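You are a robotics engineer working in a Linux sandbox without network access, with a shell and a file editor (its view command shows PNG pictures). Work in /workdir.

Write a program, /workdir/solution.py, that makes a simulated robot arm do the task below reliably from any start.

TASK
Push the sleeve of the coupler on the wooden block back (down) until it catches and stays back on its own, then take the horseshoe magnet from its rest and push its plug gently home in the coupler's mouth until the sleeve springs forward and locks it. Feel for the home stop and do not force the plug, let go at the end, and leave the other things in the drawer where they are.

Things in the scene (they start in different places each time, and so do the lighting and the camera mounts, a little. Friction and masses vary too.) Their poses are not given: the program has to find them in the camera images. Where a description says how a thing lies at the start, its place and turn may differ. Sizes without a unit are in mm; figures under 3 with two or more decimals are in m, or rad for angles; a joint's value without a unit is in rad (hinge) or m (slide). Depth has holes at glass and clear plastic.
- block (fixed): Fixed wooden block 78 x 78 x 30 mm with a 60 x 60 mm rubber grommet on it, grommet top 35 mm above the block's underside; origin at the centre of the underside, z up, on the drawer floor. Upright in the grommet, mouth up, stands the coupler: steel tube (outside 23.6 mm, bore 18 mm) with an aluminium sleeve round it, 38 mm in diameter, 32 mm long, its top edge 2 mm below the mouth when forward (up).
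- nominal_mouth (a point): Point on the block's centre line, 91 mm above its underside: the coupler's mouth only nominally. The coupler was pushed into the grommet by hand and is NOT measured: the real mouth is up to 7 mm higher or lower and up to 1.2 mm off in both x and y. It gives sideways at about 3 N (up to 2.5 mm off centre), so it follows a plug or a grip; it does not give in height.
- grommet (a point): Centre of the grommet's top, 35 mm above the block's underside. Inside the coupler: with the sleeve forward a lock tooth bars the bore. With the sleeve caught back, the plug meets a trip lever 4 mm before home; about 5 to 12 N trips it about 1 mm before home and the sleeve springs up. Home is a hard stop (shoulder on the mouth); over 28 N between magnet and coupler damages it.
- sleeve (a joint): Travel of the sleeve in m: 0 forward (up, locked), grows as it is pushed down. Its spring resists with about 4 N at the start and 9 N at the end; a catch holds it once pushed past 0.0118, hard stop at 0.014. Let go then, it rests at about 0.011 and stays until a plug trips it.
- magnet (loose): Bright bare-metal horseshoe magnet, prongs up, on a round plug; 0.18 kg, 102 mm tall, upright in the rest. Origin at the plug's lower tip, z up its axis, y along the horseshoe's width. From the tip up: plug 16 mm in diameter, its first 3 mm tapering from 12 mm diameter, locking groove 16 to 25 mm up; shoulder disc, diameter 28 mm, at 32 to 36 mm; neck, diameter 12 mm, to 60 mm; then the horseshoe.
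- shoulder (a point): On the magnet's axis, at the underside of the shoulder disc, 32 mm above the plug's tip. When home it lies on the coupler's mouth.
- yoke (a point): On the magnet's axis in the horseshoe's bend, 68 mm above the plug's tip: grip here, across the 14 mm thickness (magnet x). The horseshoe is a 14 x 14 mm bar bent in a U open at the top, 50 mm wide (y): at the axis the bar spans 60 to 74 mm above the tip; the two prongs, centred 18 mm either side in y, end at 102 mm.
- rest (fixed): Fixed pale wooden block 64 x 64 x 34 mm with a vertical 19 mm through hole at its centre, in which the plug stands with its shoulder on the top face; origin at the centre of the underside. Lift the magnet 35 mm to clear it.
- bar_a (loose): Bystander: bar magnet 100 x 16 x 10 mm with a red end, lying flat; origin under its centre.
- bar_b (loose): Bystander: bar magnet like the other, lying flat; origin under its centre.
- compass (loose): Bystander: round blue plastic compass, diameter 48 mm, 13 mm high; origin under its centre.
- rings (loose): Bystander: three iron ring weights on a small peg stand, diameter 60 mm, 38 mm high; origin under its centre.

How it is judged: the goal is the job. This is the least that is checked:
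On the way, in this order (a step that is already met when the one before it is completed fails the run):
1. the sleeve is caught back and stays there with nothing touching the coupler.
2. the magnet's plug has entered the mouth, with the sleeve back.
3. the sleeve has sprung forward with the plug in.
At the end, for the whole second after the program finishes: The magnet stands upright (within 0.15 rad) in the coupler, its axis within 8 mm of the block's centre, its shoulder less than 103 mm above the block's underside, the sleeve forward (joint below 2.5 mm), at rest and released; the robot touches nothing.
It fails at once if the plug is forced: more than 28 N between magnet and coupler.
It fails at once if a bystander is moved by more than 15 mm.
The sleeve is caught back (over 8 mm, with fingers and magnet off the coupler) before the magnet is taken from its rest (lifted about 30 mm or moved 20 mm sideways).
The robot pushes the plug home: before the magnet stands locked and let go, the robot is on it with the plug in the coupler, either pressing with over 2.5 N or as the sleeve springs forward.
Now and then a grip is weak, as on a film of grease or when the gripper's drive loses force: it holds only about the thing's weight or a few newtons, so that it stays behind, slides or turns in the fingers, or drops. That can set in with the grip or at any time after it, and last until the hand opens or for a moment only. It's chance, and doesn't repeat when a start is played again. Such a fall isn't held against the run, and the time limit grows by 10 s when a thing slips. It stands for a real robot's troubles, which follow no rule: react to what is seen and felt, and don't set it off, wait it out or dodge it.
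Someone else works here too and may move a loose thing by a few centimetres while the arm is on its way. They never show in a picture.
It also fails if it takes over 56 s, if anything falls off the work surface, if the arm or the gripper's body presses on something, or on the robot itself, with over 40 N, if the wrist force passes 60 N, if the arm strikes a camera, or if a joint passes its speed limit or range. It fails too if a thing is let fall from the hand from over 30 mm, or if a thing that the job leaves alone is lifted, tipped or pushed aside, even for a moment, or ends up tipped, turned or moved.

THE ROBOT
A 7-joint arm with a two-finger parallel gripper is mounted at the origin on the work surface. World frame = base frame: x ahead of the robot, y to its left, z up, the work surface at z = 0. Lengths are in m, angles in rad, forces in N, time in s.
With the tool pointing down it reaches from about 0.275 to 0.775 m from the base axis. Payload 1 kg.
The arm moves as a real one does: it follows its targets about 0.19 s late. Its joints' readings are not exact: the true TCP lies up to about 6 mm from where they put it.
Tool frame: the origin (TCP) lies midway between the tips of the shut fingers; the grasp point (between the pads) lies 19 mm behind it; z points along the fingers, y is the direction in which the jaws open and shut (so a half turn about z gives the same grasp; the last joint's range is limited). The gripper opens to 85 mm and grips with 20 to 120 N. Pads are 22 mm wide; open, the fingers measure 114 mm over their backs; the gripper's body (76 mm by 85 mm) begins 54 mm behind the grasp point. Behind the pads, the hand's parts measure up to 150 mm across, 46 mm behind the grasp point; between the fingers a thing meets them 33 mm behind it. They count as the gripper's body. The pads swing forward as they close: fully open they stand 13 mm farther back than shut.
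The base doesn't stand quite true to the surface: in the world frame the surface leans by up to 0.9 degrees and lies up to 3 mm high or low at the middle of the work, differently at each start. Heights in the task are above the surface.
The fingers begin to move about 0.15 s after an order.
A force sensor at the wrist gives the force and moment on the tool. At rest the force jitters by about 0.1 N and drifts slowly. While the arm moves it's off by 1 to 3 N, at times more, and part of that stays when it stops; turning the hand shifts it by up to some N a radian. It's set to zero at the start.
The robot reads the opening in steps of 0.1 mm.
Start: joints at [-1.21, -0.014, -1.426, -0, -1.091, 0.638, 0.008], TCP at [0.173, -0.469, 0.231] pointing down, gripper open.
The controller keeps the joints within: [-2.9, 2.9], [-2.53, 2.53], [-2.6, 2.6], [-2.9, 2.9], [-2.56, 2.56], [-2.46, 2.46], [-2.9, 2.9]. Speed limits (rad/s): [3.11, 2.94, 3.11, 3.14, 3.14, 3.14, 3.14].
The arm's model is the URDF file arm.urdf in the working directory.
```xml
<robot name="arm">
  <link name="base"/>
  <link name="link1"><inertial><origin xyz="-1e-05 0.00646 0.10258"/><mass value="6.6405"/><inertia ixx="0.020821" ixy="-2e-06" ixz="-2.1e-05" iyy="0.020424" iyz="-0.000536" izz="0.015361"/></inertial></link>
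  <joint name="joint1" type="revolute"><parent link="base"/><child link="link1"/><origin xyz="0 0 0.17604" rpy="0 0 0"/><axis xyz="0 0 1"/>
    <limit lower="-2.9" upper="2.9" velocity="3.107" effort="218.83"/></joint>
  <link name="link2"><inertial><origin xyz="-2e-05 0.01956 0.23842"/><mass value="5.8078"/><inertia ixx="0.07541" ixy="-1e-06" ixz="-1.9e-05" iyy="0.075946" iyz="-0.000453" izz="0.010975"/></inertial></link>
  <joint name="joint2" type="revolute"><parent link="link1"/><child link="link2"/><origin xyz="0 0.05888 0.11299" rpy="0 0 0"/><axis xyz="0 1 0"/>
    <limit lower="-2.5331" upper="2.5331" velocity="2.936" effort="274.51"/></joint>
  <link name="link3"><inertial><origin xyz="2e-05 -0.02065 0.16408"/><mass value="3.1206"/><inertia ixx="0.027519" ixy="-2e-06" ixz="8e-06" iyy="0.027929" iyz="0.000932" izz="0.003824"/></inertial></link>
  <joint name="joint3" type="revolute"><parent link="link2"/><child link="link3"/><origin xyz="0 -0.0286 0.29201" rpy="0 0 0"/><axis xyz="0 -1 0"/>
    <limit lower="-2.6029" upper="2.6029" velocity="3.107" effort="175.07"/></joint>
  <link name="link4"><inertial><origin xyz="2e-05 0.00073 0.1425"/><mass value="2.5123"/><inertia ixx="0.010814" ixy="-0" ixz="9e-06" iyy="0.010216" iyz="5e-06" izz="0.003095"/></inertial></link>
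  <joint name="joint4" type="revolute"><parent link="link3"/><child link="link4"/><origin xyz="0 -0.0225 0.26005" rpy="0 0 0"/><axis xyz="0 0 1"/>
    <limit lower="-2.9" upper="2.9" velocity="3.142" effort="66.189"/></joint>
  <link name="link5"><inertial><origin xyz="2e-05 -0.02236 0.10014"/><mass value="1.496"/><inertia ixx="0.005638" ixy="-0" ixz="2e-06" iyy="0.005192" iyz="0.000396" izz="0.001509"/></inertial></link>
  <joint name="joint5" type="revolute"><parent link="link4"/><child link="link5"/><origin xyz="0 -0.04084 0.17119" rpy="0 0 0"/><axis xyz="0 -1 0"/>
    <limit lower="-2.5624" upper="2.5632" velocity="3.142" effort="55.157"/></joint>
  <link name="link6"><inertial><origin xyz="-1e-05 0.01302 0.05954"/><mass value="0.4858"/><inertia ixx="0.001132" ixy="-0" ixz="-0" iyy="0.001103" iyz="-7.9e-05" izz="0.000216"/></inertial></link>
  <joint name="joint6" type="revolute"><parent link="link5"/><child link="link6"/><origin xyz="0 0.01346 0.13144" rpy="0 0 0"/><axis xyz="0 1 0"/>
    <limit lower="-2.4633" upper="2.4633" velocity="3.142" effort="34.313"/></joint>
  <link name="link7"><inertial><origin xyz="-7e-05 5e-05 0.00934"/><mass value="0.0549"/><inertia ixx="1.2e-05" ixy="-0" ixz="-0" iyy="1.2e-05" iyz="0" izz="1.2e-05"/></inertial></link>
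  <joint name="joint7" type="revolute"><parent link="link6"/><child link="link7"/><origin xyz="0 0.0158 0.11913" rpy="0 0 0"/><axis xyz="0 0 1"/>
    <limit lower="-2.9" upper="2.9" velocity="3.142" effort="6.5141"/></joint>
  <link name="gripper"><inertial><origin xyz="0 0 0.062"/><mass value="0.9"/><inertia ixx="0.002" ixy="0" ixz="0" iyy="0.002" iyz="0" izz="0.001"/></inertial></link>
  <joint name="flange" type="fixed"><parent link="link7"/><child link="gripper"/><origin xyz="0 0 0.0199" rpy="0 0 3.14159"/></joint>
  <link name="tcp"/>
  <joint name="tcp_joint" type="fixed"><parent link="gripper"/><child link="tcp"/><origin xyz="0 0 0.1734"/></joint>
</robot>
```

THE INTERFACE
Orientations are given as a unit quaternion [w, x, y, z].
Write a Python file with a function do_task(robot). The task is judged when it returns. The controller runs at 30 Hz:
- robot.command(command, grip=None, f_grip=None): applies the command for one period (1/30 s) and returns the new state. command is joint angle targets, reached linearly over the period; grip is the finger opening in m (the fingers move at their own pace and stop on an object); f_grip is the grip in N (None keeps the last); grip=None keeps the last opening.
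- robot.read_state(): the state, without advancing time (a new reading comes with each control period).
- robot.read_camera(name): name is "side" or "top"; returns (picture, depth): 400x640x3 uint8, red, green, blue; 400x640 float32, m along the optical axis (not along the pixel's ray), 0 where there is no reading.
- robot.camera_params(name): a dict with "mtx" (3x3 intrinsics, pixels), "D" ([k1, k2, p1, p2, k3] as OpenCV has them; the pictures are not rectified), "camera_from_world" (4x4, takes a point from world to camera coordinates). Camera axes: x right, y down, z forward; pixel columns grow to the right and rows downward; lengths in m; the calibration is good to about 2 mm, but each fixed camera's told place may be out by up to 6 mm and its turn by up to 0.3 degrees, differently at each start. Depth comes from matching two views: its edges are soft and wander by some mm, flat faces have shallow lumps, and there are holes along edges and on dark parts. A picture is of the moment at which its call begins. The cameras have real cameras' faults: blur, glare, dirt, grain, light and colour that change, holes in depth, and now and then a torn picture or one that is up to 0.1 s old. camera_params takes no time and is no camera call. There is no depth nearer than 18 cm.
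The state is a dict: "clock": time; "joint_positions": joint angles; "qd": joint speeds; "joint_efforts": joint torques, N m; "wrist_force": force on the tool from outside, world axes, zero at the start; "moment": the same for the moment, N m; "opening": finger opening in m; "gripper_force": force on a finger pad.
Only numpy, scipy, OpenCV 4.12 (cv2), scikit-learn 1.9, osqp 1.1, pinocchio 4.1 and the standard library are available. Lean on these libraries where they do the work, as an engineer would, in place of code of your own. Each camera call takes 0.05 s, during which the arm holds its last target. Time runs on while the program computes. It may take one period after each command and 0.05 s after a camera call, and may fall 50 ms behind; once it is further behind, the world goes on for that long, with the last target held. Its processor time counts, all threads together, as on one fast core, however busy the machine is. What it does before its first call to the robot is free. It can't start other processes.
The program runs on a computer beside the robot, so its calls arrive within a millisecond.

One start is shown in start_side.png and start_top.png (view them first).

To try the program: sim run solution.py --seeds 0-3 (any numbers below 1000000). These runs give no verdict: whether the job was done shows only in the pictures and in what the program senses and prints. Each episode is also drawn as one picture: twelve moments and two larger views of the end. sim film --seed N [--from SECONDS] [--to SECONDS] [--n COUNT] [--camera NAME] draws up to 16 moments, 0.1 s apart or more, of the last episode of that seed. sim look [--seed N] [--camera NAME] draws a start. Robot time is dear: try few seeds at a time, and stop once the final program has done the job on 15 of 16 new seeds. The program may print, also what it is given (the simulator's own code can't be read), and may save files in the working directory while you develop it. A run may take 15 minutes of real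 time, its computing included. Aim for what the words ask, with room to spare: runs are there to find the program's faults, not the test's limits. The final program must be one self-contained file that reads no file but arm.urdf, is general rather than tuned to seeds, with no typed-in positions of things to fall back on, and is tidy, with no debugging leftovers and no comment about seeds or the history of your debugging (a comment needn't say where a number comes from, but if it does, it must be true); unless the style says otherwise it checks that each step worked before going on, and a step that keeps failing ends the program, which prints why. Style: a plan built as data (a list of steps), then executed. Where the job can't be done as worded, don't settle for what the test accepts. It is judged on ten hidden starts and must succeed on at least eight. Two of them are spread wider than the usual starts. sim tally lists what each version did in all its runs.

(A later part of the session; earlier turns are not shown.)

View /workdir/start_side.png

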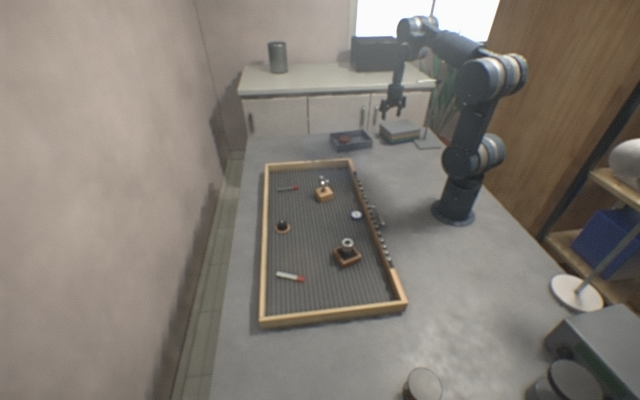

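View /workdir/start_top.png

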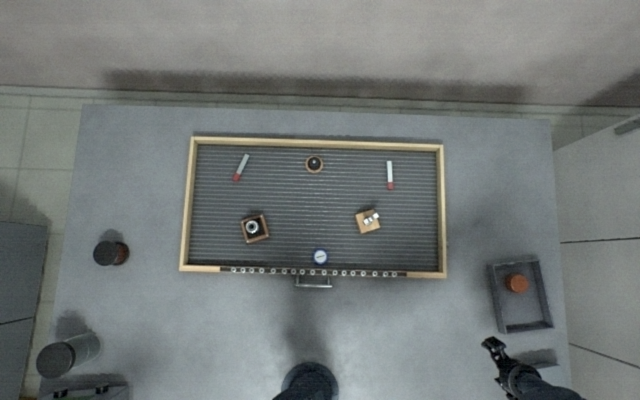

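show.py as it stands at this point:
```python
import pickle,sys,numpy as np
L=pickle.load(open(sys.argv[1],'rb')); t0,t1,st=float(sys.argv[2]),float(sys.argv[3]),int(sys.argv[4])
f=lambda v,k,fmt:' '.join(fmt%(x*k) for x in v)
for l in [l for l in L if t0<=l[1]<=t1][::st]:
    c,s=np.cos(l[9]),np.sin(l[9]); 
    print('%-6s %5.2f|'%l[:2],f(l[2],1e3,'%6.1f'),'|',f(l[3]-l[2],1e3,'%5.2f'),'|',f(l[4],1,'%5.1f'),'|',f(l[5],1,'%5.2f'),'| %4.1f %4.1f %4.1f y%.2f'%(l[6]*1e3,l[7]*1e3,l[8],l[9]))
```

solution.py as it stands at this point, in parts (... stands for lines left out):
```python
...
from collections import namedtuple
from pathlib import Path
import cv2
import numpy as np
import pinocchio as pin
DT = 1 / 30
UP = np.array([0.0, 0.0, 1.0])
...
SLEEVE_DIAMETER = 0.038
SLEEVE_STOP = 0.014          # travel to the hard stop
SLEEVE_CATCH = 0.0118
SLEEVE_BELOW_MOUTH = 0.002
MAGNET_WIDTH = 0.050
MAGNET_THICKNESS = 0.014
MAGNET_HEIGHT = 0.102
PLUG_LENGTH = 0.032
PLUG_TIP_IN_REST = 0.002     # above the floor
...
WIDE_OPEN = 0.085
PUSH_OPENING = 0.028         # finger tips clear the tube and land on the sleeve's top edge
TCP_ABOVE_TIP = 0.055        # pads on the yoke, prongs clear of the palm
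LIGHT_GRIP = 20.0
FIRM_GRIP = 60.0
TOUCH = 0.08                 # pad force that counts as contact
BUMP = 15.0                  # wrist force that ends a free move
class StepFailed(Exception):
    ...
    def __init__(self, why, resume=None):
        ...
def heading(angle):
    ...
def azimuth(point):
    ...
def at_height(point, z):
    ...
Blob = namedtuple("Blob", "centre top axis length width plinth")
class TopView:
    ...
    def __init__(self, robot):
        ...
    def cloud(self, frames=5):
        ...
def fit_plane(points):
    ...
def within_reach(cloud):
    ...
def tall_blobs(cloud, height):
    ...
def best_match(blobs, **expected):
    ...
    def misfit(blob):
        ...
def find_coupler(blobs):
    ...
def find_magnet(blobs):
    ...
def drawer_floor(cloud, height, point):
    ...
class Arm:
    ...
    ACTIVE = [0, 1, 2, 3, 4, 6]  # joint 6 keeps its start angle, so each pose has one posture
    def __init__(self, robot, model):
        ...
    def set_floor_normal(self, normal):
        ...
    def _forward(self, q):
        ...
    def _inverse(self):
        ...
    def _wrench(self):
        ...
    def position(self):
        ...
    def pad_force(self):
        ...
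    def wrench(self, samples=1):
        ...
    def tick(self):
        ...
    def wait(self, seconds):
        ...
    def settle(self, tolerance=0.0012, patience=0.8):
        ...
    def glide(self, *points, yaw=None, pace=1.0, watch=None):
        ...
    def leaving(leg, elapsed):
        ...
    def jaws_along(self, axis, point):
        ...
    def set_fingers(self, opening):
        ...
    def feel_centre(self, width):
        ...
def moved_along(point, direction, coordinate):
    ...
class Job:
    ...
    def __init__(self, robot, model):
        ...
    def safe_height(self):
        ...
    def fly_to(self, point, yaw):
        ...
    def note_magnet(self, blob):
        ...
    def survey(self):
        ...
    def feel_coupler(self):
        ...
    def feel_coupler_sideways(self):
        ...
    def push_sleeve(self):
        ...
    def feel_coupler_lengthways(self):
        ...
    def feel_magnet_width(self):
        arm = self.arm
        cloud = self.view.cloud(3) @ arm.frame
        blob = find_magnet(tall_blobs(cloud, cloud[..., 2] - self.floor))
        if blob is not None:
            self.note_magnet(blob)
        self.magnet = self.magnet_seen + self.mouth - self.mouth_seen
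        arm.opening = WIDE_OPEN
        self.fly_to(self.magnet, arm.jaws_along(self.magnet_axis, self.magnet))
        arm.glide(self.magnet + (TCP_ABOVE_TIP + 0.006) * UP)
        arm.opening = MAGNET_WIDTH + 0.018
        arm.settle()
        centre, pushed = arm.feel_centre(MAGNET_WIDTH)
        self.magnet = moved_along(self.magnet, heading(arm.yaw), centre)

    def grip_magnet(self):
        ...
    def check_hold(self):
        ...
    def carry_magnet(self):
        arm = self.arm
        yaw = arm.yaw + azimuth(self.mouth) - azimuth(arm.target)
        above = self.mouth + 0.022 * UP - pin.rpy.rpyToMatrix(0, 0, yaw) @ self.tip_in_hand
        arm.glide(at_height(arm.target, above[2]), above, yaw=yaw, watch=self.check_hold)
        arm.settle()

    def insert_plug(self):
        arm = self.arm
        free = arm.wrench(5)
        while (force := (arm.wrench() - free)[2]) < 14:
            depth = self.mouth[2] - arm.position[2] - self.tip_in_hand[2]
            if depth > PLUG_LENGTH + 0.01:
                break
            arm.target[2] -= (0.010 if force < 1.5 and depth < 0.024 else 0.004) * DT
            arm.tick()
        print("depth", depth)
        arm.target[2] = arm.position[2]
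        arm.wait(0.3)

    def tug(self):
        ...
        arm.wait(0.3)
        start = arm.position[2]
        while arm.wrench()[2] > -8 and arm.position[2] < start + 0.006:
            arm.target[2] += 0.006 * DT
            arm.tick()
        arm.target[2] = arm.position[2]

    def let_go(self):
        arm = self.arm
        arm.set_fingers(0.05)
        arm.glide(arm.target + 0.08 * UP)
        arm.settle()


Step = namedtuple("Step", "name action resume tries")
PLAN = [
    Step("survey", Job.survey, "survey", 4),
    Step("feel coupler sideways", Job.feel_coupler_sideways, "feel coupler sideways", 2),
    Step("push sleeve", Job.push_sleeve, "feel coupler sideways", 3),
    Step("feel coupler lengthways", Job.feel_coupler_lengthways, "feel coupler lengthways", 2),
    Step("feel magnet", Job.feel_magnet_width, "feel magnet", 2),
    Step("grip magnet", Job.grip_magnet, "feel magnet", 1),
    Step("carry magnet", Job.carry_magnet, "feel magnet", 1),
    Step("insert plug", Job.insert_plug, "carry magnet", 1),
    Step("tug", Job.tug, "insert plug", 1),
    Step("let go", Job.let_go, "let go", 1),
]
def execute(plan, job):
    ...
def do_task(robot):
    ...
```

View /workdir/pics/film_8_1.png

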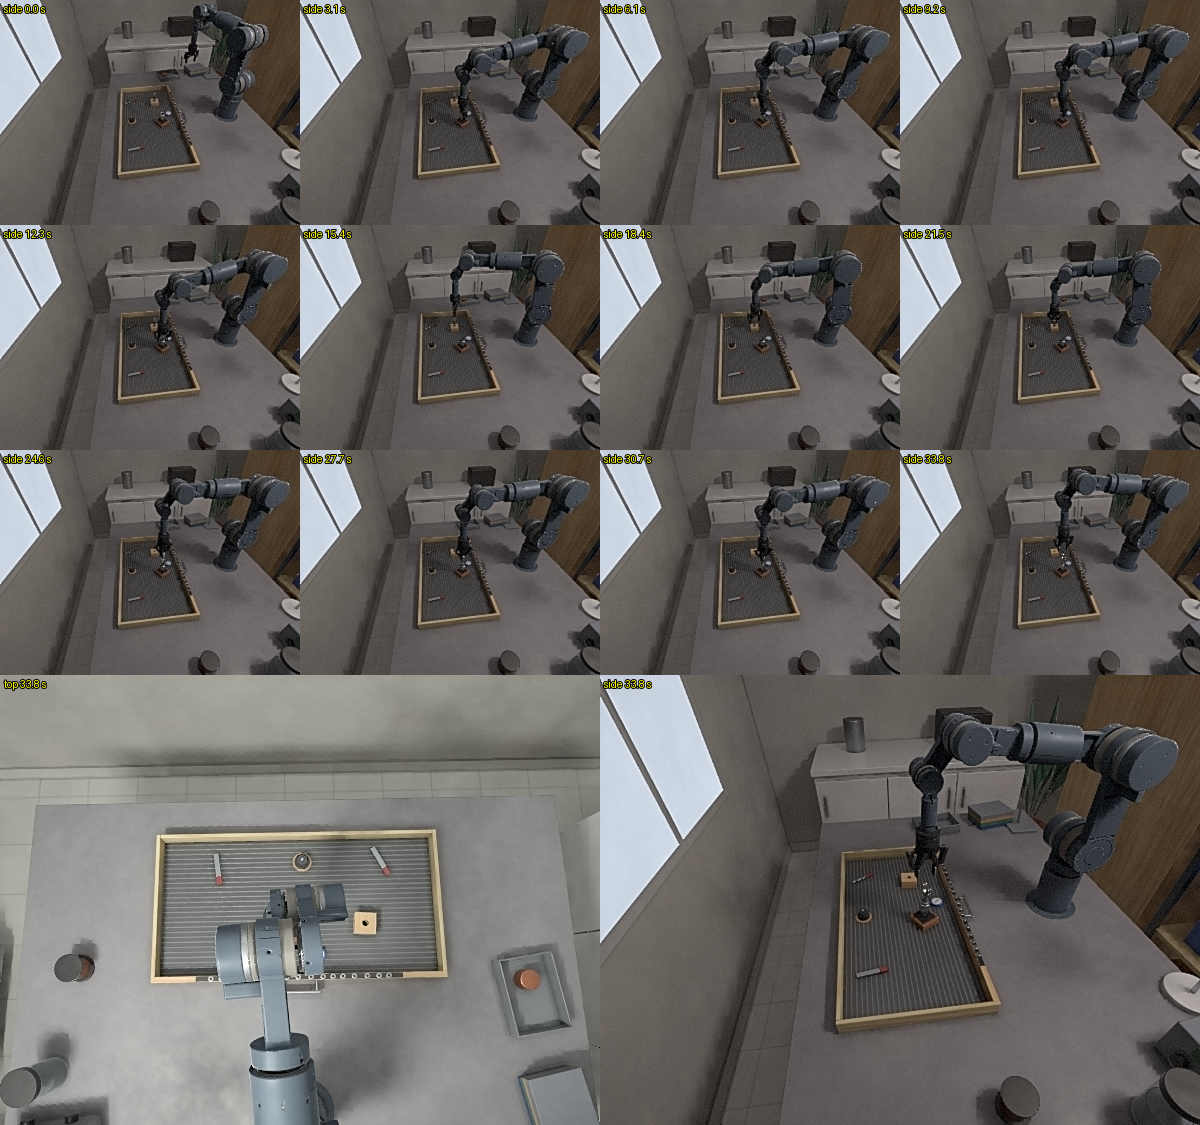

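```bash
cd /workdir; python3 - <<'E'
s=open('solution.py').read()
a=s.index('    def insert_plug(self):'); b=s.index('    def let_go(self):')
s=s[:a]+'''    def plug_depth(self):
        return self.mouth[2] - self.arm.position[2] - self.tip_in_hand[2]

    def insert_plug(self):
        arm = self.arm
        self.unloaded = arm.wrench(5)[2]
        peak, tripped = 0.0, False
        while (force := arm.wrench()[2] - self.unloaded) < (8 if tripped else 16):
            depth = self.plug_depth()
            if depth < 0.008 and force > 7:
                arm.glide(at_height(arm.target, arm.position[2] + 0.008), pace=1.5)
                raise StepFailed("the plug met the rim")
            if depth > PLUG_LENGTH + 0.012:
                raise StepFailed("no home stop")
            self.check_hold()
            peak = max(peak, force) if depth > 0.02 else 0.0
            tripped |= peak > 3.5 and force < peak - 1.5
            arm.target[2] -= (0.011 if force < 2 and depth < 0.024 else 0.004) * DT
            arm.tick()
        print("depth", depth, tripped, peak)
        arm.target[2] = arm.position[2] + 0.001

    def tug(self):
        arm = self.arm
        home = arm.position[2]
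        arm.target[2] = home + 0.002
        while (force := arm.wrench()[2] - self.unloaded) > -3.5 and arm.position[2] < home + 0.007:
            arm.target[2] += 0.006 * DT
            arm.tick()
        locked = force <= -3.5
        print("tug", arm.position[2] - home, force)
        arm.target[2] = arm.position[2] - 0.001
        while arm.wrench()[2] - self.unloaded < 2.5 and arm.position[2] > home + 0.0004:
            arm.target[2] -= 0.005 * DT
            arm.tick()
        arm.target[2] = arm.position[2]
        if not locked:
            raise StepFailed("the plug did not hold against a tug")

'''+s[b:]
s=s.replace('''MAGNET_WIDTH)
        self.magnet = moved_along(self.magnet, heading(arm.yaw), centre)''','''MAGNET_WIDTH)
        self.magnet = moved_along(self.magnet, heading(arm.yaw), centre + pushed)''')
open('solution.py','w').write(s)
E
sim run dev.py --seeds 2-7
```

```text
seed 2: ran (33.77 s)
  peaks (forces smoothed over 0.04 s; joint_speed as a share of its limit): {'wrist_N': 13.4, 'joint_speed': 0.61}
  printed:
        0.0 survey                   Fz 0.0..0.0
         feel w38 off -1.6 pushed 1.4
        4.9 feel coupler sideways    Fz -2.8..3.4
        9.8 push sleeve              Fz -1.5..13.0
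         feel w38 off -8.9 pushed 1.3
       12.9 feel coupler lengthways  Fz -0.9..3.4
         feel w50 off -2.3 pushed 1.3
       17.4 feel magnet              Fz -1.6..1.6
         feel w14 off -3.8 pushed 1.3
       21.4 grip magnet              Fz -1.3..8.6
       24.0 carry magnet             Fz -4.6..-0.3
    depth 0.027499920688224225 True 7.833892548184247
       29.1 insert plug              Fz -2.7..8.2
    tug 0.003596994180785698 -6.043921738383396
       30.6 tug                      Fz -11.3..10.4
       32.5 let go                   Fz -1.1..6.0
    Done after 32.5 s.
    tag 21039 mouth [538.4 -90.5  93.6] corr [-7.5  2.1 -3.3] mag [573.9 274.2   6.1] corr [-11.5   2.6  -3.3] inhand [  0.    0.3 -54.7]
seed 3: ran (27.48 s)
  peaks (forces smoothed over 0.04 s; joint_speed as a share of its limit): {'wrist_N': 19.64, 'joint_speed': 0.51}
  printed:
        0.0 survey                   Fz 0.0..0.0
         feel w38 off -7.4 pushed 1.4
        4.5 feel coupler sideways    Fz -1.9..2.1
        9.3 push sleeve              Fz -1.9..12.5
    9.3 s, push sleeve: the sleeve came up again
         feel w38 off -0.4 pushed 0.2
       13.2 feel coupler sideways    Fz -1.7..6.9
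       17.8 push sleeve              Fz -2.4..21.3
    17.8 s, push sleeve: the sleeve did not go down to its catch
         feel w38 off 0.0 pushed 0.0
       21.6 feel coupler sideways    Fz -1.6..6.9
       26.2 push sleeve              Fz -2.0..21.3
    26.2 s, push sleeve: the sleeve did not go down to its catch
    Giving up: 'push sleeve' failed 3 times.
    852 unsupported operand type(s) for *: 'NoneType' and 'float'
seed 4: ran (34.4 s)
  peaks (forces smoothed over 0.04 s; joint_speed as a share of its limit): {'wrist_N': 14.23, 'joint_speed': 0.61}
  printed:
        0.0 survey                   Fz 0.0..0.0
         feel w38 off -1.6 pushed 1.3
        4.7 feel coupler sideways    Fz -2.4..2.6
        8.9 push sleeve              Fz -1.6..13.8
         feel w38 off 0.6 pushed -0.4
       13.0 feel coupler lengthways  Fz -0.9..2.2
         feel w50 off 2.1 pushed -1.4
       17.4 feel magnet              Fz -1.4..1.8
         feel w14 off -1.2 pushed 1.0
       22.0 grip magnet              Fz -1.3..6.5
       24.4 carry magnet             Fz -4.6..0.3
    depth 0.028504444643462787 True 7.404844900784285
       29.8 insert plug              Fz -2.3..6.7
    tug 0.0036406976526575374 -7.020382625117852
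       31.3 tug                      Fz -13.2..9.2
       33.1 let go                   Fz -1.5..5.5
    Done after 33.1 s.
    tag 3732 mouth [ 585.8 -216.9  107.4] corr [-0.   0.7  9.9] mag [547.7  74.6  17. ] corr [-1.4  0.6  9.9] inhand [  0.    0.4 -54.7]
seed 5: ran (35.07 s)
  peaks (forces smoothed over 0.04 s; joint_speed as a share of its limit): {'wrist_N': 15.28, 'joint_speed': 0.63}
  printed:
        0.0 survey                   Fz 0.0..0.0
         feel w38 off -3.1 pushed 1.3
        4.9 feel coupler sideways    Fz -1.1..3.1
        9.4 push sleeve              Fz -1.1..14.9
         feel w38 off -3.2 pushed 1.3
       13.3 feel coupler lengthways  Fz -0.6..3.8
         feel w50 off -3.2 pushed 1.3
       18.3 feel magnet              Fz -1.4..1.2
         feel w14 off -0.6 pushed 0.4
       22.9 grip magnet              Fz -1.8..0.8
       25.2 carry magnet             Fz -4.6..-0.6
    depth 0.028816815008844768 True 7.923553240300815
       30.5 insert plug              Fz -2.0..6.1
    tug 0.0035376460962931733 -4.641893600227105
       32.1 tug                      Fz -11.6..9.4
       33.8 let go                   Fz -1.3..1.6
    Done after 33.8 s.
    tag 918 mouth [481.1 211.5 101. ] corr [-3.   1.7  1.7] mag [562.3 -40.3   8.1] corr [-2.6  3.7  1.7] inhand [ -0.   -0.  -53.8]
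seed 6: ran (35.47 s)
  peaks (forces smoothed over 0.04 s; joint_speed as a share of its limit): {'wrist_N': 15.36, 'joint_speed': 0.61}
  printed:
        0.0 survey                   Fz 0.0..0.0
         feel w38 off -2.2 pushed 1.4
        4.7 feel coupler sideways    Fz -1.1..2.7
        9.7 push sleeve              Fz -1.1..15.4
         feel w38 off -0.5 pushed 0.5
       13.8 feel coupler lengthways  Fz -0.5..0.9
         feel w50 off -2.0 pushed 1.4
       18.2 feel magnet              Fz -1.1..1.8
         feel w14 off -2.4 pushed 1.3
       22.8 grip magnet              Fz -1.7..3.9
       25.4 carry magnet             Fz -5.0..-0.1
    depth 0.02998173695260581 True 7.688920777687457
       31.0 insert plug              Fz -2.8..6.8
    tug 0.003432513466579773 -4.250637833236313
       32.4 tug                      Fz -15.6..7.4
       34.2 let go                   Fz -0.7..8.7
    Done after 34.2 s.
    tag 19114 mouth [ 642.3 -206.6  109.2] corr [ 0.8  1.7 -6.8] mag [688.3 141.3  15.9] corr [-0.8  3.7 -6.8] inhand [  0.    0.  -54.6]
seed 7: ran (24.2 s)
  peaks (forces smoothed over 0.04 s; joint_speed as a share of its limit): {'wrist_N': 15.12, 'joint_speed': 0.69}
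  printed:
        0.0 survey                   Fz 0.0..0.0
         feel w38 off -5.9 pushed 1.3
        4.8 feel coupler sideways    Fz -1.9..3.2
        9.5 push sleeve              Fz -1.3..14.8
         feel w38 off 3.3 pushed -1.3
       13.3 feel coupler lengthways  Fz -0.8..4.3
         feel w50 off 0.8 pushed -0.6
       17.8 feel magnet              Fz -1.9..3.2
         feel w14 off -0.8 pushed 0.6
       22.4 grip magnet              Fz -0.6..4.0
       22.9 carry magnet             Fz -1.6..0.2
    22.9 s, carry magnet: the magnet is not between the pads
    Giving up: 'carry magnet' failed 1 times.
    tag 3562 mouth [523.2 287.8  89.2] corr [-4.2  3.4 -1.6] mag [558.6 -16.9   3. ] corr [-3.3  3.2 -1.6] inhand [  0.   -0.  -54.8]
seed 2 drawn, picture: /workdir/pics/film_14_2.png
seed 3 drawn, picture: /workdir/pics/film_14_3.png
seed 4 drawn, picture: /workdir/pics/film_14_4.png
seed 5 drawn, picture: /workdir/pics/film_14_5.png
seed 6 drawn, picture: /workdir/pics/film_14_6.png
seed 7 drawn, picture: /workdir/pics/film_14_7.png
6 run
```

```bash
cd /workdir; python3 show.py data/log_852.pkl 7.3 9.4 2; echo; python3 show.py data/log_3562.pkl 21.9 23 1; echo; python3 show.py data/log_19114.pkl 30.8 32.8 1
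```

```text
push_s  7.32|  556.5   79.4   75.9 |  0.05  0.17  3.16 |  -3.5  -1.7   4.2 | -0.14  0.42  0.01 | 28.0 27.9  2.5 y-1.44
push_s  7.38|  556.5   79.4   74.8 |  0.05  0.20  3.12 |  -3.0   0.9   4.9 |  0.11  0.46  0.03 | 28.0 27.9  2.6 y-1.44
push_s  7.45|  556.5   79.4   73.7 |  0.06  0.18  3.13 |  -3.8  -1.6   5.1 | -0.04  0.45  0.02 | 28.0 27.9  2.9 y-1.44
push_s  7.52|  556.5   79.4   72.7 |  0.06  0.19  3.17 |  -3.6   0.3   5.6 | -0.03  0.55  0.03 | 28.0 27.9  3.2 y-1.44
push_s  7.58|  556.5   79.4   71.9 |  0.09  0.20  2.89 |  -2.9  -1.1   5.8 |  0.09  0.53  0.03 | 28.0 27.9  3.3 y-1.44
push_s  7.65|  556.5   79.4   71.5 |  0.09  0.19  2.29 |  -3.8  -1.1   6.7 | -0.15  0.50  0.03 | 28.0 27.9  3.5 y-1.44
push_s  7.72|  556.5   79.4   71.1 |  0.08  0.20  1.84 |  -3.4   0.3   6.6 |  0.19  0.55  0.04 | 28.0 27.9  3.5 y-1.44
push_s  7.78|  556.5   79.4   70.7 |  0.08  0.20  1.64 |  -3.6  -1.9   6.7 | -0.19  0.51  0.03 | 28.0 27.9  3.7 y-1.44
push_s  7.85|  556.5   79.4   70.3 |  0.08  0.22  1.56 |  -3.6   1.0   6.7 |  0.17  0.60  0.03 | 28.0 27.9  3.5 y-1.44
push_s  7.92|  556.5   79.4   69.9 |  0.09  0.20  1.54 |  -3.6  -2.1   6.7 | -0.10  0.56  0.03 | 28.0 27.9  3.7 y-1.44
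push_s  7.98|  556.5   79.4   69.5 |  0.10  0.22  1.53 |  -4.3   0.8   7.2 |  0.02  0.62  0.03 | 28.0 27.9  3.8 y-1.44
push_s  8.05|  556.5   79.4   69.1 |  0.12  0.21  1.54 |  -3.6  -1.3   7.2 |  0.05  0.61  0.03 | 28.0 27.9  3.8 y-1.44
push_s  8.12|  556.5   79.4   68.7 |  0.13  0.21  1.57 |  -4.1  -0.7   7.6 | -0.13  0.60  0.03 | 28.0 27.9  4.0 y-1.44
push_s  8.18|  556.5   79.4   68.3 |  0.16  0.23  1.59 |  -3.9  -0.5   7.3 |  0.16  0.64  0.04 | 28.0 27.9  3.9 y-1.44
push_s  8.25|  556.5   79.4   67.9 |  0.32  0.23  1.76 |  -4.3  -1.8  12.3 | -0.21  0.65  0.02 | 28.0 27.9  6.6 y-1.44
push_s  8.32|  556.5   79.4   69.0 |  0.73  0.31  0.75 |  -4.3  -0.4  11.4 | -0.03  0.66  0.03 | 28.0 27.9  5.9 y-1.44
push_s  8.38|  556.5   79.4   72.9 |  0.86  0.32 -3.18 |  -4.1  -2.0  12.5 | -0.14  0.62  0.02 | 28.0 27.9  6.5 y-1.44
push_s  8.45|  556.5   79.4   76.7 |  0.86  0.31 -7.05 |  -4.1  -1.3  12.3 | -0.17  0.61  0.03 | 28.0 27.9  6.5 y-1.44
push_s  8.52|  556.5   79.4   77.7 |  0.67  0.29 -7.98 |   2.5  -0.1  10.3 |  0.08 -0.59  0.01 | 28.0 27.9  5.4 y-1.44
push_s  8.58|  556.5   79.4   77.7 | -0.16  0.17 -7.44 |   2.2   0.5   7.0 |  0.18 -0.54 -0.00 | 28.0 27.9  3.9 y-1.44
push_s  8.65|  556.5   79.4   77.7 | -0.55  0.12 -6.48 |   1.7   1.5   7.0 |  0.35 -0.47 -0.00 | 28.0 27.9  3.7 y-1.44
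push_s  8.72|  556.5   79.4   77.7 | -0.54  0.11 -5.74 |   1.4   0.7   6.7 |  0.21 -0.45 -0.00 | 28.0 27.9  3.6 y-1.44
push_s  8.78|  556.5   79.4   77.7 | -0.57  0.12 -5.42 |   1.4   2.3   6.7 |  0.39 -0.48 -0.02 | 28.0 27.9  3.5 y-1.44
push_s  8.85|  556.5   79.4   77.7 | -0.66  0.09 -5.34 |   2.1  -0.5   6.5 |  0.13 -0.51 -0.02 | 28.0 27.9  3.5 y-1.44
push_s  8.92|  556.5   79.4   77.7 | -0.76  0.07 -5.35 |   1.6   1.8   6.7 |  0.20 -0.53 -0.02 | 28.0 27.9  3.6 y-1.44
push_s  8.98|  556.5   79.4   77.7 | -0.83  0.06 -5.36 |   2.0  -0.2   6.4 |  0.21 -0.50 -0.04 | 28.0 27.9  3.5 y-1.44
push_s  9.05|  556.5   79.4   77.7 | -0.85  0.05 -5.35 |   1.9   0.1   6.3 | -0.08 -0.54 -0.03 | 28.0 27.9  3.5 y-1.44
push_s  9.12|  556.5   79.4   77.7 | -0.86  0.07 -5.36 |   1.8   1.7   6.2 |  0.32 -0.49 -0.03 | 28.0 27.9  3.4 y-1.44
push_s  9.18|  556.5   79.4   77.7 | -0.86  0.05 -5.34 |   2.0  -1.3   6.2 | -0.03 -0.53 -0.03 | 28.0 27.9  3.5 y-1.44
push_s  9.25|  556.5   79.4   77.7 | -0.86  0.06 -5.34 |   1.4   1.8   6.9 |  0.14 -0.51 -0.03 | 28.0 27.9  3.6 y-1.44
push_s  9.32|  556.5   79.4   77.7 | -0.86  0.05 -5.34 |   1.6  -0.2   6.3 |  0.21 -0.49 -0.04 | 28.0 27.9  3.5 y-1.44
fcside  9.38|  556.5   79.4   78.2 | -0.87  0.05 -5.81 |   1.9  -0.2   6.5 | -0.08 -0.53 -0.03 | 75.0 27.9  3.5 y-1.44

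grip_m 21.90|  558.6  -16.9   58.0 | -0.08 -0.02 -0.35 |   0.3  -0.5   0.3 | -0.02 -0.00 -0.00 | 21.6 21.6  0.0 y-3.08
grip_m 21.93|  558.6  -16.9   58.0 | -0.01 -0.02 -0.28 |   0.4  -0.1   0.1 | -0.02  0.01  0.01 | 21.6 21.6  0.0 y-3.08
grip_m 21.97|  558.6  -16.9   58.0 |  0.04 -0.02 -0.23 |   0.2  -0.5   0.0 | -0.02  0.00  0.00 | 21.6 21.6  0.0 y-3.08
grip_m 22.00|  558.6  -16.9   58.0 |  0.06 -0.02 -0.21 |   0.5  -0.3   0.1 | -0.02  0.00  0.00 |  0.0 21.6  0.0 y-3.08
grip_m 22.03|  558.6  -16.9   58.0 |  0.09 -0.02 -0.18 |   0.4  -0.1  -0.0 | -0.03  0.01  0.00 |  0.0 21.6  0.0 y-3.08
grip_m 22.07|  558.6  -16.9   58.0 |  0.11 -0.03 -0.16 |   0.4  -0.6  -0.2 | -0.02  0.00 -0.00 |  0.0 21.6  0.0 y-3.08
grip_m 22.10|  558.6  -16.9   58.0 |  0.13 -0.02 -0.15 |   0.6  -0.2  -0.0 | -0.02  0.01  0.01 |  0.0 21.6  0.0 y-3.08
grip_m 22.13|  558.6  -16.9   58.0 |  0.14 -0.02 -0.13 |   0.4  -0.4  -0.1 | -0.02  0.01  0.00 |  0.0 20.3  0.0 y-3.08
grip_m 22.17|  558.6  -16.9   58.0 |  0.11 -0.03 -0.12 |  -0.8  -0.8   0.9 | -0.14  0.42 -0.01 |  0.0 15.8  1.5 y-3.08
grip_m 22.20|  558.6  -16.9   58.0 |  0.28 -0.04  0.09 |  -1.6  -1.2   4.0 | -0.24  0.50 -0.00 |  0.0 12.7 62.8 y-3.08
grip_m 22.23|  558.6  -16.9   58.0 |  0.34 -0.03  0.13 |  -2.7  -0.9  -0.3 | -0.21  0.70  0.01 |  0.0 12.7 62.5 y-3.08
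grip_m 22.27|  558.6  -16.9   58.0 |  0.34 -0.04  0.12 |  -2.6  -0.9  -0.2 | -0.21  0.69  0.01 |  0.0 12.7 62.6 y-3.08
grip_m 22.30|  558.6  -16.9   58.0 |  0.34 -0.04  0.12 |  -2.7  -0.9   0.3 | -0.21  0.68  0.01 |  0.0 12.7 62.6 y-3.08
grip_m 22.33|  558.6  -16.9   58.0 |  0.34 -0.04  0.13 |  -2.5  -0.9   0.6 | -0.21  0.68  0.00 |  0.0 12.7 62.6 y-3.08
grip_m 22.37|  558.6  -16.9   58.0 |  0.33 -0.04  0.12 |  -2.6  -0.5   0.3 | -0.08  0.69  0.01 |  0.0 12.7 61.7 y-3.08
carry_ 22.40|  558.6  -16.9   58.0 |  0.34 -0.03  0.05 |  -2.5  -0.4   0.2 | -0.09  0.69  0.01 |  0.0 12.7 61.7 y-3.08
carry_ 22.43|  558.6  -16.9   58.4 |  0.31 -0.03 -0.35 |  -2.6  -0.8  -1.3 | -0.14  0.70  0.01 |  0.0 13.4 28.5 y-3.08
carry_ 22.47|  558.6  -16.9   59.4 |  0.37 -0.03 -1.30 |  -1.4  -0.3  -1.0 | -0.05  0.44  0.01 |  0.0 13.8 10.2 y-3.08
carry_ 22.50|  558.6  -16.9   61.1 |  0.38 -0.03 -3.05 |  -1.1  -0.4  -0.7 | -0.01  0.30  0.00 |  0.0 14.0  5.9 y-3.08
carry_ 22.53|  558.6  -16.9   63.8 |  0.39 -0.03 -5.67 |  -1.0  -0.2  -0.6 | -0.02  0.28 -0.00 |  0.0 14.0  5.1 y-3.08
carry_ 22.57|  558.6  -16.9   67.3 |  0.36 -0.02 -9.15 |  -0.6  -0.1  -0.6 | -0.00  0.22  0.01 |  0.0 14.0  4.9 y-3.08
carry_ 22.60|  558.6  -16.9   71.8 |  0.05 -0.00 -13.37 |  -0.2  -0.5  -0.5 | -0.01  0.10 -0.00 |  0.0 14.0  3.1 y-3.08
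carry_ 22.63|  558.6  -16.9   77.2 | -0.40  0.02 -18.13 |   1.0  -0.1  -0.4 | -0.01 -0.06  0.00 |  0.0 14.0  1.2 y-3.08
carry_ 22.67|  558.6  -16.9   83.4 | -0.95  0.06 -23.26 |   0.8  -0.2  -0.8 | -0.01 -0.06  0.00 |  0.0 14.0  1.6 y-3.08
carry_ 22.70|  558.6  -16.9   90.2 | -1.58  0.12 -28.48 |   0.9  -0.2  -1.6 | -0.02 -0.04  0.00 |  0.0 14.0  2.4 y-3.08
carry_ 22.73|  558.6  -16.9   97.5 | -2.14  0.19 -33.24 |   0.6  -0.7  -1.4 | -0.03 -0.03 -0.00 |  0.0 14.0  3.4 y-3.08
carry_ 22.77|  558.6  -16.9  105.2 | -2.46  0.27 -37.17 |   0.6  -0.2  -1.6 | -0.03 -0.02 -0.00 |  0.0 13.8  4.4 y-3.08
carry_ 22.80|  558.6  -16.9  113.1 | -2.46  0.34 -40.11 |   0.5  -0.2  -0.8 | -0.02  0.01 -0.01 |  0.0 13.8  4.7 y-3.08
carry_ 22.83|  558.6  -16.9  120.9 | -2.25  0.43 -42.12 |   0.3  -0.2  -0.5 | -0.03  0.05  0.00 |  0.0 13.6  4.7 y-3.08
carry_ 22.87|  558.6  -16.9  128.5 | -1.92  0.53 -43.21 |  -0.1   0.5  -0.4 | -0.04  0.03 -0.00 |  0.0 13.3  4.7 y-3.08
carry_ 22.90|  558.6  -16.8  135.7 | -1.47  0.62 -43.37 |  -0.1  -0.6  -0.2 | -0.05  0.02 -0.01 |  0.0 10.1  0.4 y-3.08

insert 30.80|  642.2 -206.6  133.5 | -0.25  0.04  0.55 |  -2.9  -1.3   0.6 | -0.03 -0.03 -0.10 |  0.0 12.7 61.7 y-1.11
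insert 30.83|  642.2 -206.6  133.4 | -0.26  0.05  0.52 |  -2.9  -1.3   2.5 | -0.05  0.01 -0.09 |  0.0 12.7 61.8 y-1.11
insert 30.87|  642.2 -206.6  133.2 | -0.20  0.03  0.60 |  -3.7  -1.1   6.2 |  0.02  0.20 -0.10 |  0.0 12.7 62.3 y-1.11
insert 30.90|  642.2 -206.6  133.1 | -0.16  0.01  0.74 |  -3.9  -1.3   4.6 |  0.02  0.24 -0.10 |  0.0 12.7 62.1 y-1.11
insert 30.93|  642.2 -206.6  133.0 | -0.15  0.02  0.88 |  -4.0  -0.8   4.3 |  0.04  0.25 -0.10 |  0.0 12.7 62.1 y-1.11
insert 30.97|  642.2 -206.6  132.8 | -0.13  0.01  0.98 |  -4.3  -1.0   5.7 |  0.07  0.33 -0.10 |  0.0 12.7 62.2 y-1.11
insert 31.00|  642.2 -206.6  132.7 | -0.10  0.00  1.09 |  -4.6  -0.8   6.8 |  0.09  0.40 -0.10 |  0.0 12.7 62.4 y-1.11
tug    31.03|  642.2 -206.6  136.0 | -0.06 -0.02 -2.20 |  -4.7  -0.8   7.4 |  0.09  0.46 -0.10 |  0.0 12.7 62.5 y-1.11
tug    31.07|  642.2 -206.6  136.2 | -0.06 -0.02 -2.40 |  -4.7  -0.7   7.3 |  0.08  0.43 -0.11 |  0.0 12.7 62.5 y-1.11
tug    31.10|  642.2 -206.6  136.4 | -0.06 -0.02 -2.58 |  -4.6  -0.9   6.1 |  0.07  0.43 -0.10 |  0.0 12.7 62.4 y-1.11
tug    31.13|  642.2 -206.6  136.6 | -0.06 -0.01 -2.78 |  -4.9  -1.0   6.1 |  0.07  0.43 -0.10 |  0.0 12.7 62.4 y-1.11
tug    31.17|  642.2 -206.6  136.8 | -0.06 -0.01 -2.99 |  -4.5  -0.9   6.2 |  0.07  0.42 -0.10 |  0.0 12.7 62.4 y-1.11
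tug    31.20|  642.2 -206.6  137.0 | -0.06 -0.02 -3.18 |  -4.7  -0.9   6.1 |  0.07  0.42 -0.11 |  0.0 12.7 62.4 y-1.11
tug    31.23|  642.2 -206.6  137.2 | -0.12 -0.01 -3.39 |  -3.3  -1.5   6.2 | -0.08  0.12 -0.11 |  0.0 12.7 62.3 y-1.11
tug    31.27|  642.2 -206.6  137.4 | -0.17  0.02 -3.56 |  -2.6  -1.6   5.0 | -0.11 -0.02 -0.11 |  0.0 12.7 62.2 y-1.11
tug    31.30|  642.2 -206.6  137.6 | -0.31  0.07 -3.69 |  -2.5  -1.4   1.5 | -0.09 -0.08 -0.11 |  0.0 12.7 61.8 y-1.11
tug    31.33|  642.2 -206.6  137.8 | -0.53  0.16 -3.76 |  -2.0  -0.8   0.2 |  0.04 -0.26 -0.11 |  0.0 12.7 61.7 y-1.11
tug    31.37|  642.2 -206.6  138.0 | -0.61  0.19 -3.65 |  -1.7  -0.1  -0.3 |  0.19 -0.32 -0.11 |  0.0 12.7 61.7 y-1.11
tug    31.40|  642.2 -206.6  138.2 | -0.66  0.21 -3.37 |  -1.4   0.4  -2.7 |  0.30 -0.37 -0.11 |  0.0 12.7 61.4 y-1.11
tug    31.43|  642.2 -206.6  138.4 | -0.67  0.21 -3.01 |  -1.6   0.3  -2.5 |  0.31 -0.34 -0.12 |  0.0 12.7 61.4 y-1.11
tug    31.47|  642.2 -206.6  138.6 | -0.59  0.17 -2.58 |  -2.3  -0.1  -2.4 |  0.22 -0.24 -0.12 |  0.0 12.7 61.3 y-1.11
tug    31.50|  642.2 -206.6  138.8 | -0.50  0.14 -2.13 |  -3.0  -0.5  -2.5 |  0.18 -0.06 -0.12 |  0.0 12.7 61.2 y-1.11
tug    31.53|  642.2 -206.6  139.0 | -0.48  0.12 -1.77 |  -3.1  -0.8  -5.7 |  0.07 -0.05 -0.13 |  0.0 12.7 60.8 y-1.11
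tug    31.57|  642.2 -206.6  136.0 | -0.50  0.13  1.51 |  -1.9  -1.1 -12.3 |  0.09 -0.27 -0.12 |  0.0 12.7 59.9 y-1.11
tug    31.60|  642.2 -206.6  135.9 | -0.53  0.13  1.87 |  -1.2  -1.8 -15.6 | -0.09 -0.40 -0.12 |  0.0 12.7 59.5 y-1.11
tug    31.63|  642.2 -206.6  135.7 | -0.54  0.15  2.06 |  -1.6  -0.7 -13.8 |  0.03 -0.34 -0.12 |  0.0 12.7 59.7 y-1.11
tug    31.67|  642.2 -206.6  135.5 | -0.54  0.13  2.23 |  -1.4  -1.9 -14.2 | -0.01 -0.29 -0.12 |  0.0 12.7 59.6 y-1.11
tug    31.70|  642.2 -206.6  135.4 | -0.53  0.14  2.40 |  -1.7  -1.0 -13.7 | -0.04 -0.31 -0.12 |  0.0 12.7 59.7 y-1.11
tug    31.73|  642.2 -206.6  135.2 | -0.54  0.14  2.56 |  -1.9  -1.5 -13.8 |  0.04 -0.26 -0.12 |  0.0 12.7 59.7 y-1.11
tug    31.77|  642.2 -206.6  135.0 | -0.53  0.13  2.73 |  -2.0  -1.5 -14.0 | -0.10 -0.23 -0.12 |  0.0 12.7 59.7 y-1.11
tug    31.80|  642.2 -206.6  134.9 | -0.41  0.10  2.92 |  -3.7  -0.5 -13.6 |  0.13  0.08 -0.12 |  0.0 12.7 59.6 y-1.11
tug    31.83|  642.2 -206.6  134.7 | -0.28  0.05  3.10 |  -4.5  -1.3 -14.1 |  0.10  0.38 -0.12 |  0.0 12.7 59.8 y-1.11
tug    31.87|  642.2 -206.6  134.5 | -0.18  0.02  3.22 |  -5.7  -0.0 -11.8 |  0.17  0.59 -0.12 |  0.0 12.7 60.1 y-1.11
tug    31.90|  642.2 -206.6  134.4 | -0.06 -0.03  3.25 |  -6.7  -1.1  -8.4 |  0.16  0.82 -0.12 |  0.0 12.7 60.6 y-1.11
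tug    31.93|  642.2 -206.6  134.2 |  0.10 -0.09  3.23 |  -7.4  -0.9  -5.5 |  0.01  0.88 -0.13 |  0.0 12.7 61.1 y-1.11
tug    31.97|  642.2 -206.6  134.0 |  0.33 -0.16  3.21 |  -7.1  -0.3  -3.4 |  0.15  0.88 -0.12 |  0.0 12.7 61.3 y-1.11
tug    32.00|  642.2 -206.6  133.9 |  0.58 -0.24  3.16 |  -6.7  -1.3  -2.2 |  0.05  0.83 -0.11 |  0.0 12.7 61.4 y-1.11
tug    32.03|  642.2 -206.6  133.7 |  0.76 -0.28  3.10 |  -6.5   0.1  -2.3 |  0.13  0.76 -0.12 |  0.0 12.7 61.4 y-1.11
tug    32.07|  642.2 -206.6  133.5 |  0.82 -0.30  2.96 |  -6.2  -0.9  -2.0 |  0.13  0.75 -0.12 |  0.0 12.7 61.3 y-1.11
tug    32.10|  642.2 -206.6  133.4 |  0.83 -0.31  2.77 |  -5.7  -0.6  -1.8 |  0.03  0.62 -0.12 |  0.0 12.7 61.3 y-1.11
tug    32.13|  642.2 -206.6  133.2 |  0.86 -0.30  2.58 |  -5.5  -0.8  -1.9 |  0.09  0.54 -0.13 |  0.0 12.7 61.3 y-1.11
tug    32.17|  642.2 -206.6  133.0 |  0.89 -0.32  2.38 |  -4.9  -1.4  -2.0 | -0.03  0.41 -0.11 |  0.0 12.7 61.2 y-1.11
tug    32.20|  642.2 -206.6  132.9 |  0.92 -0.32  2.22 |  -4.5  -1.0  -2.0 | -0.00  0.22 -0.12 |  0.0 12.7 61.2 y-1.11
tug    32.23|  642.2 -206.6  132.7 |  1.04 -0.36  2.12 |  -3.1  -1.5  -1.8 | -0.05  0.09 -0.11 |  0.0 12.7 61.2 y-1.11
tug    32.27|  642.2 -206.6  132.5 |  1.09 -0.37  2.05 |  -3.7  -1.0  -0.1 | -0.04  0.10 -0.12 |  0.0 12.7 61.5 y-1.11
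tug    32.30|  642.2 -206.6  132.4 |  1.11 -0.38  2.02 |  -3.7  -1.9   0.6 | -0.06  0.11 -0.11 |  0.0 12.7 61.6 y-1.11
tug    32.33|  642.2 -206.6  132.2 |  1.10 -0.38  2.01 |  -3.4  -0.9   0.9 | -0.03  0.03 -0.13 |  0.0 12.7 61.6 y-1.11
tug    32.37|  642.2 -206.6  132.0 |  1.10 -0.37  1.98 |  -3.2  -2.0   1.1 | -0.05  0.02 -0.12 |  0.0 12.7 61.6 y-1.11
let_go 32.40|  642.2 -206.6  134.0 |  1.10 -0.36 -0.17 |  -3.1  -0.9   4.7 | -0.01 -0.01 -0.12 | 50.0 12.7 62.1 y-1.11
let_go 32.43|  642.2 -206.6  134.0 |  1.16 -0.38 -0.24 |  -3.6  -1.3   8.7 |  0.01  0.20 -0.10 | 50.0 12.7 62.7 y-1.11
let_go 32.47|  642.2 -206.6  134.0 |  1.16 -0.39 -0.24 |  -4.0  -1.0   8.5 |  0.01  0.19 -0.11 | 50.0 12.7 62.6 y-1.11
let_go 32.50|  642.2 -206.6  134.0 |  1.15 -0.39 -0.24 |  -3.7  -1.2   8.3 |  0.02  0.21 -0.11 | 50.0 12.7 62.6 y-1.11
let_go 32.53|  642.2 -206.6  134.0 |  1.11 -0.38 -0.32 |  -3.7  -1.1   1.4 |  0.01  0.13 -0.11 | 50.0 14.1  3.6 y-1.11
let_go 32.57|  642.2 -206.6  134.0 |  1.10 -0.37 -0.37 |  -3.6  -1.3   0.3 | -0.05  0.10 -0.12 | 50.0 18.6  0.0 y-1.11
let_go 32.60|  642.2 -206.6  134.0 |  1.10 -0.38 -0.37 |  -3.7  -1.3   0.4 | -0.06  0.11 -0.12 | 50.0 23.6  0.0 y-1.11
let_go 32.63|  642.2 -206.6  134.0 |  1.11 -0.38 -0.34 |  -3.5  -1.2   0.7 | -0.06  0.11 -0.11 | 50.0 28.5  0.0 y-1.11
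let_go 32.67|  642.2 -206.6  134.0 |  1.08 -0.37 -0.38 |  -3.5  -1.4   0.2 | -0.06  0.11 -0.11 | 50.0 33.4  0.0 y-1.11
let_go 32.70|  642.2 -206.6  134.0 |  1.01 -0.35 -0.37 |  -3.4  -1.4   0.5 | -0.06  0.10 -0.11 | 50.0 38.5  0.0 y-1.11
let_go 32.73|  642.2 -206.6  134.0 |  0.77 -0.27 -0.44 |  -3.6  -1.0   0.2 | -0.05  0.10 -0.11 | 50.0 43.4  0.0 y-1.11
let_go 32.77|  642.2 -206.6  134.0 |  0.54 -0.20 -0.46 |  -3.3  -1.3   0.4 | -0.05  0.10 -0.11 | 50.0 48.4  0.0 y-1.11
let_go 32.80|  642.2 -206.6  134.0 |  0.34 -0.14 -0.51 |  -3.2  -1.1   0.1 | -0.05  0.10 -0.11 | 50.0 49.9  0.0 y-1.11
```

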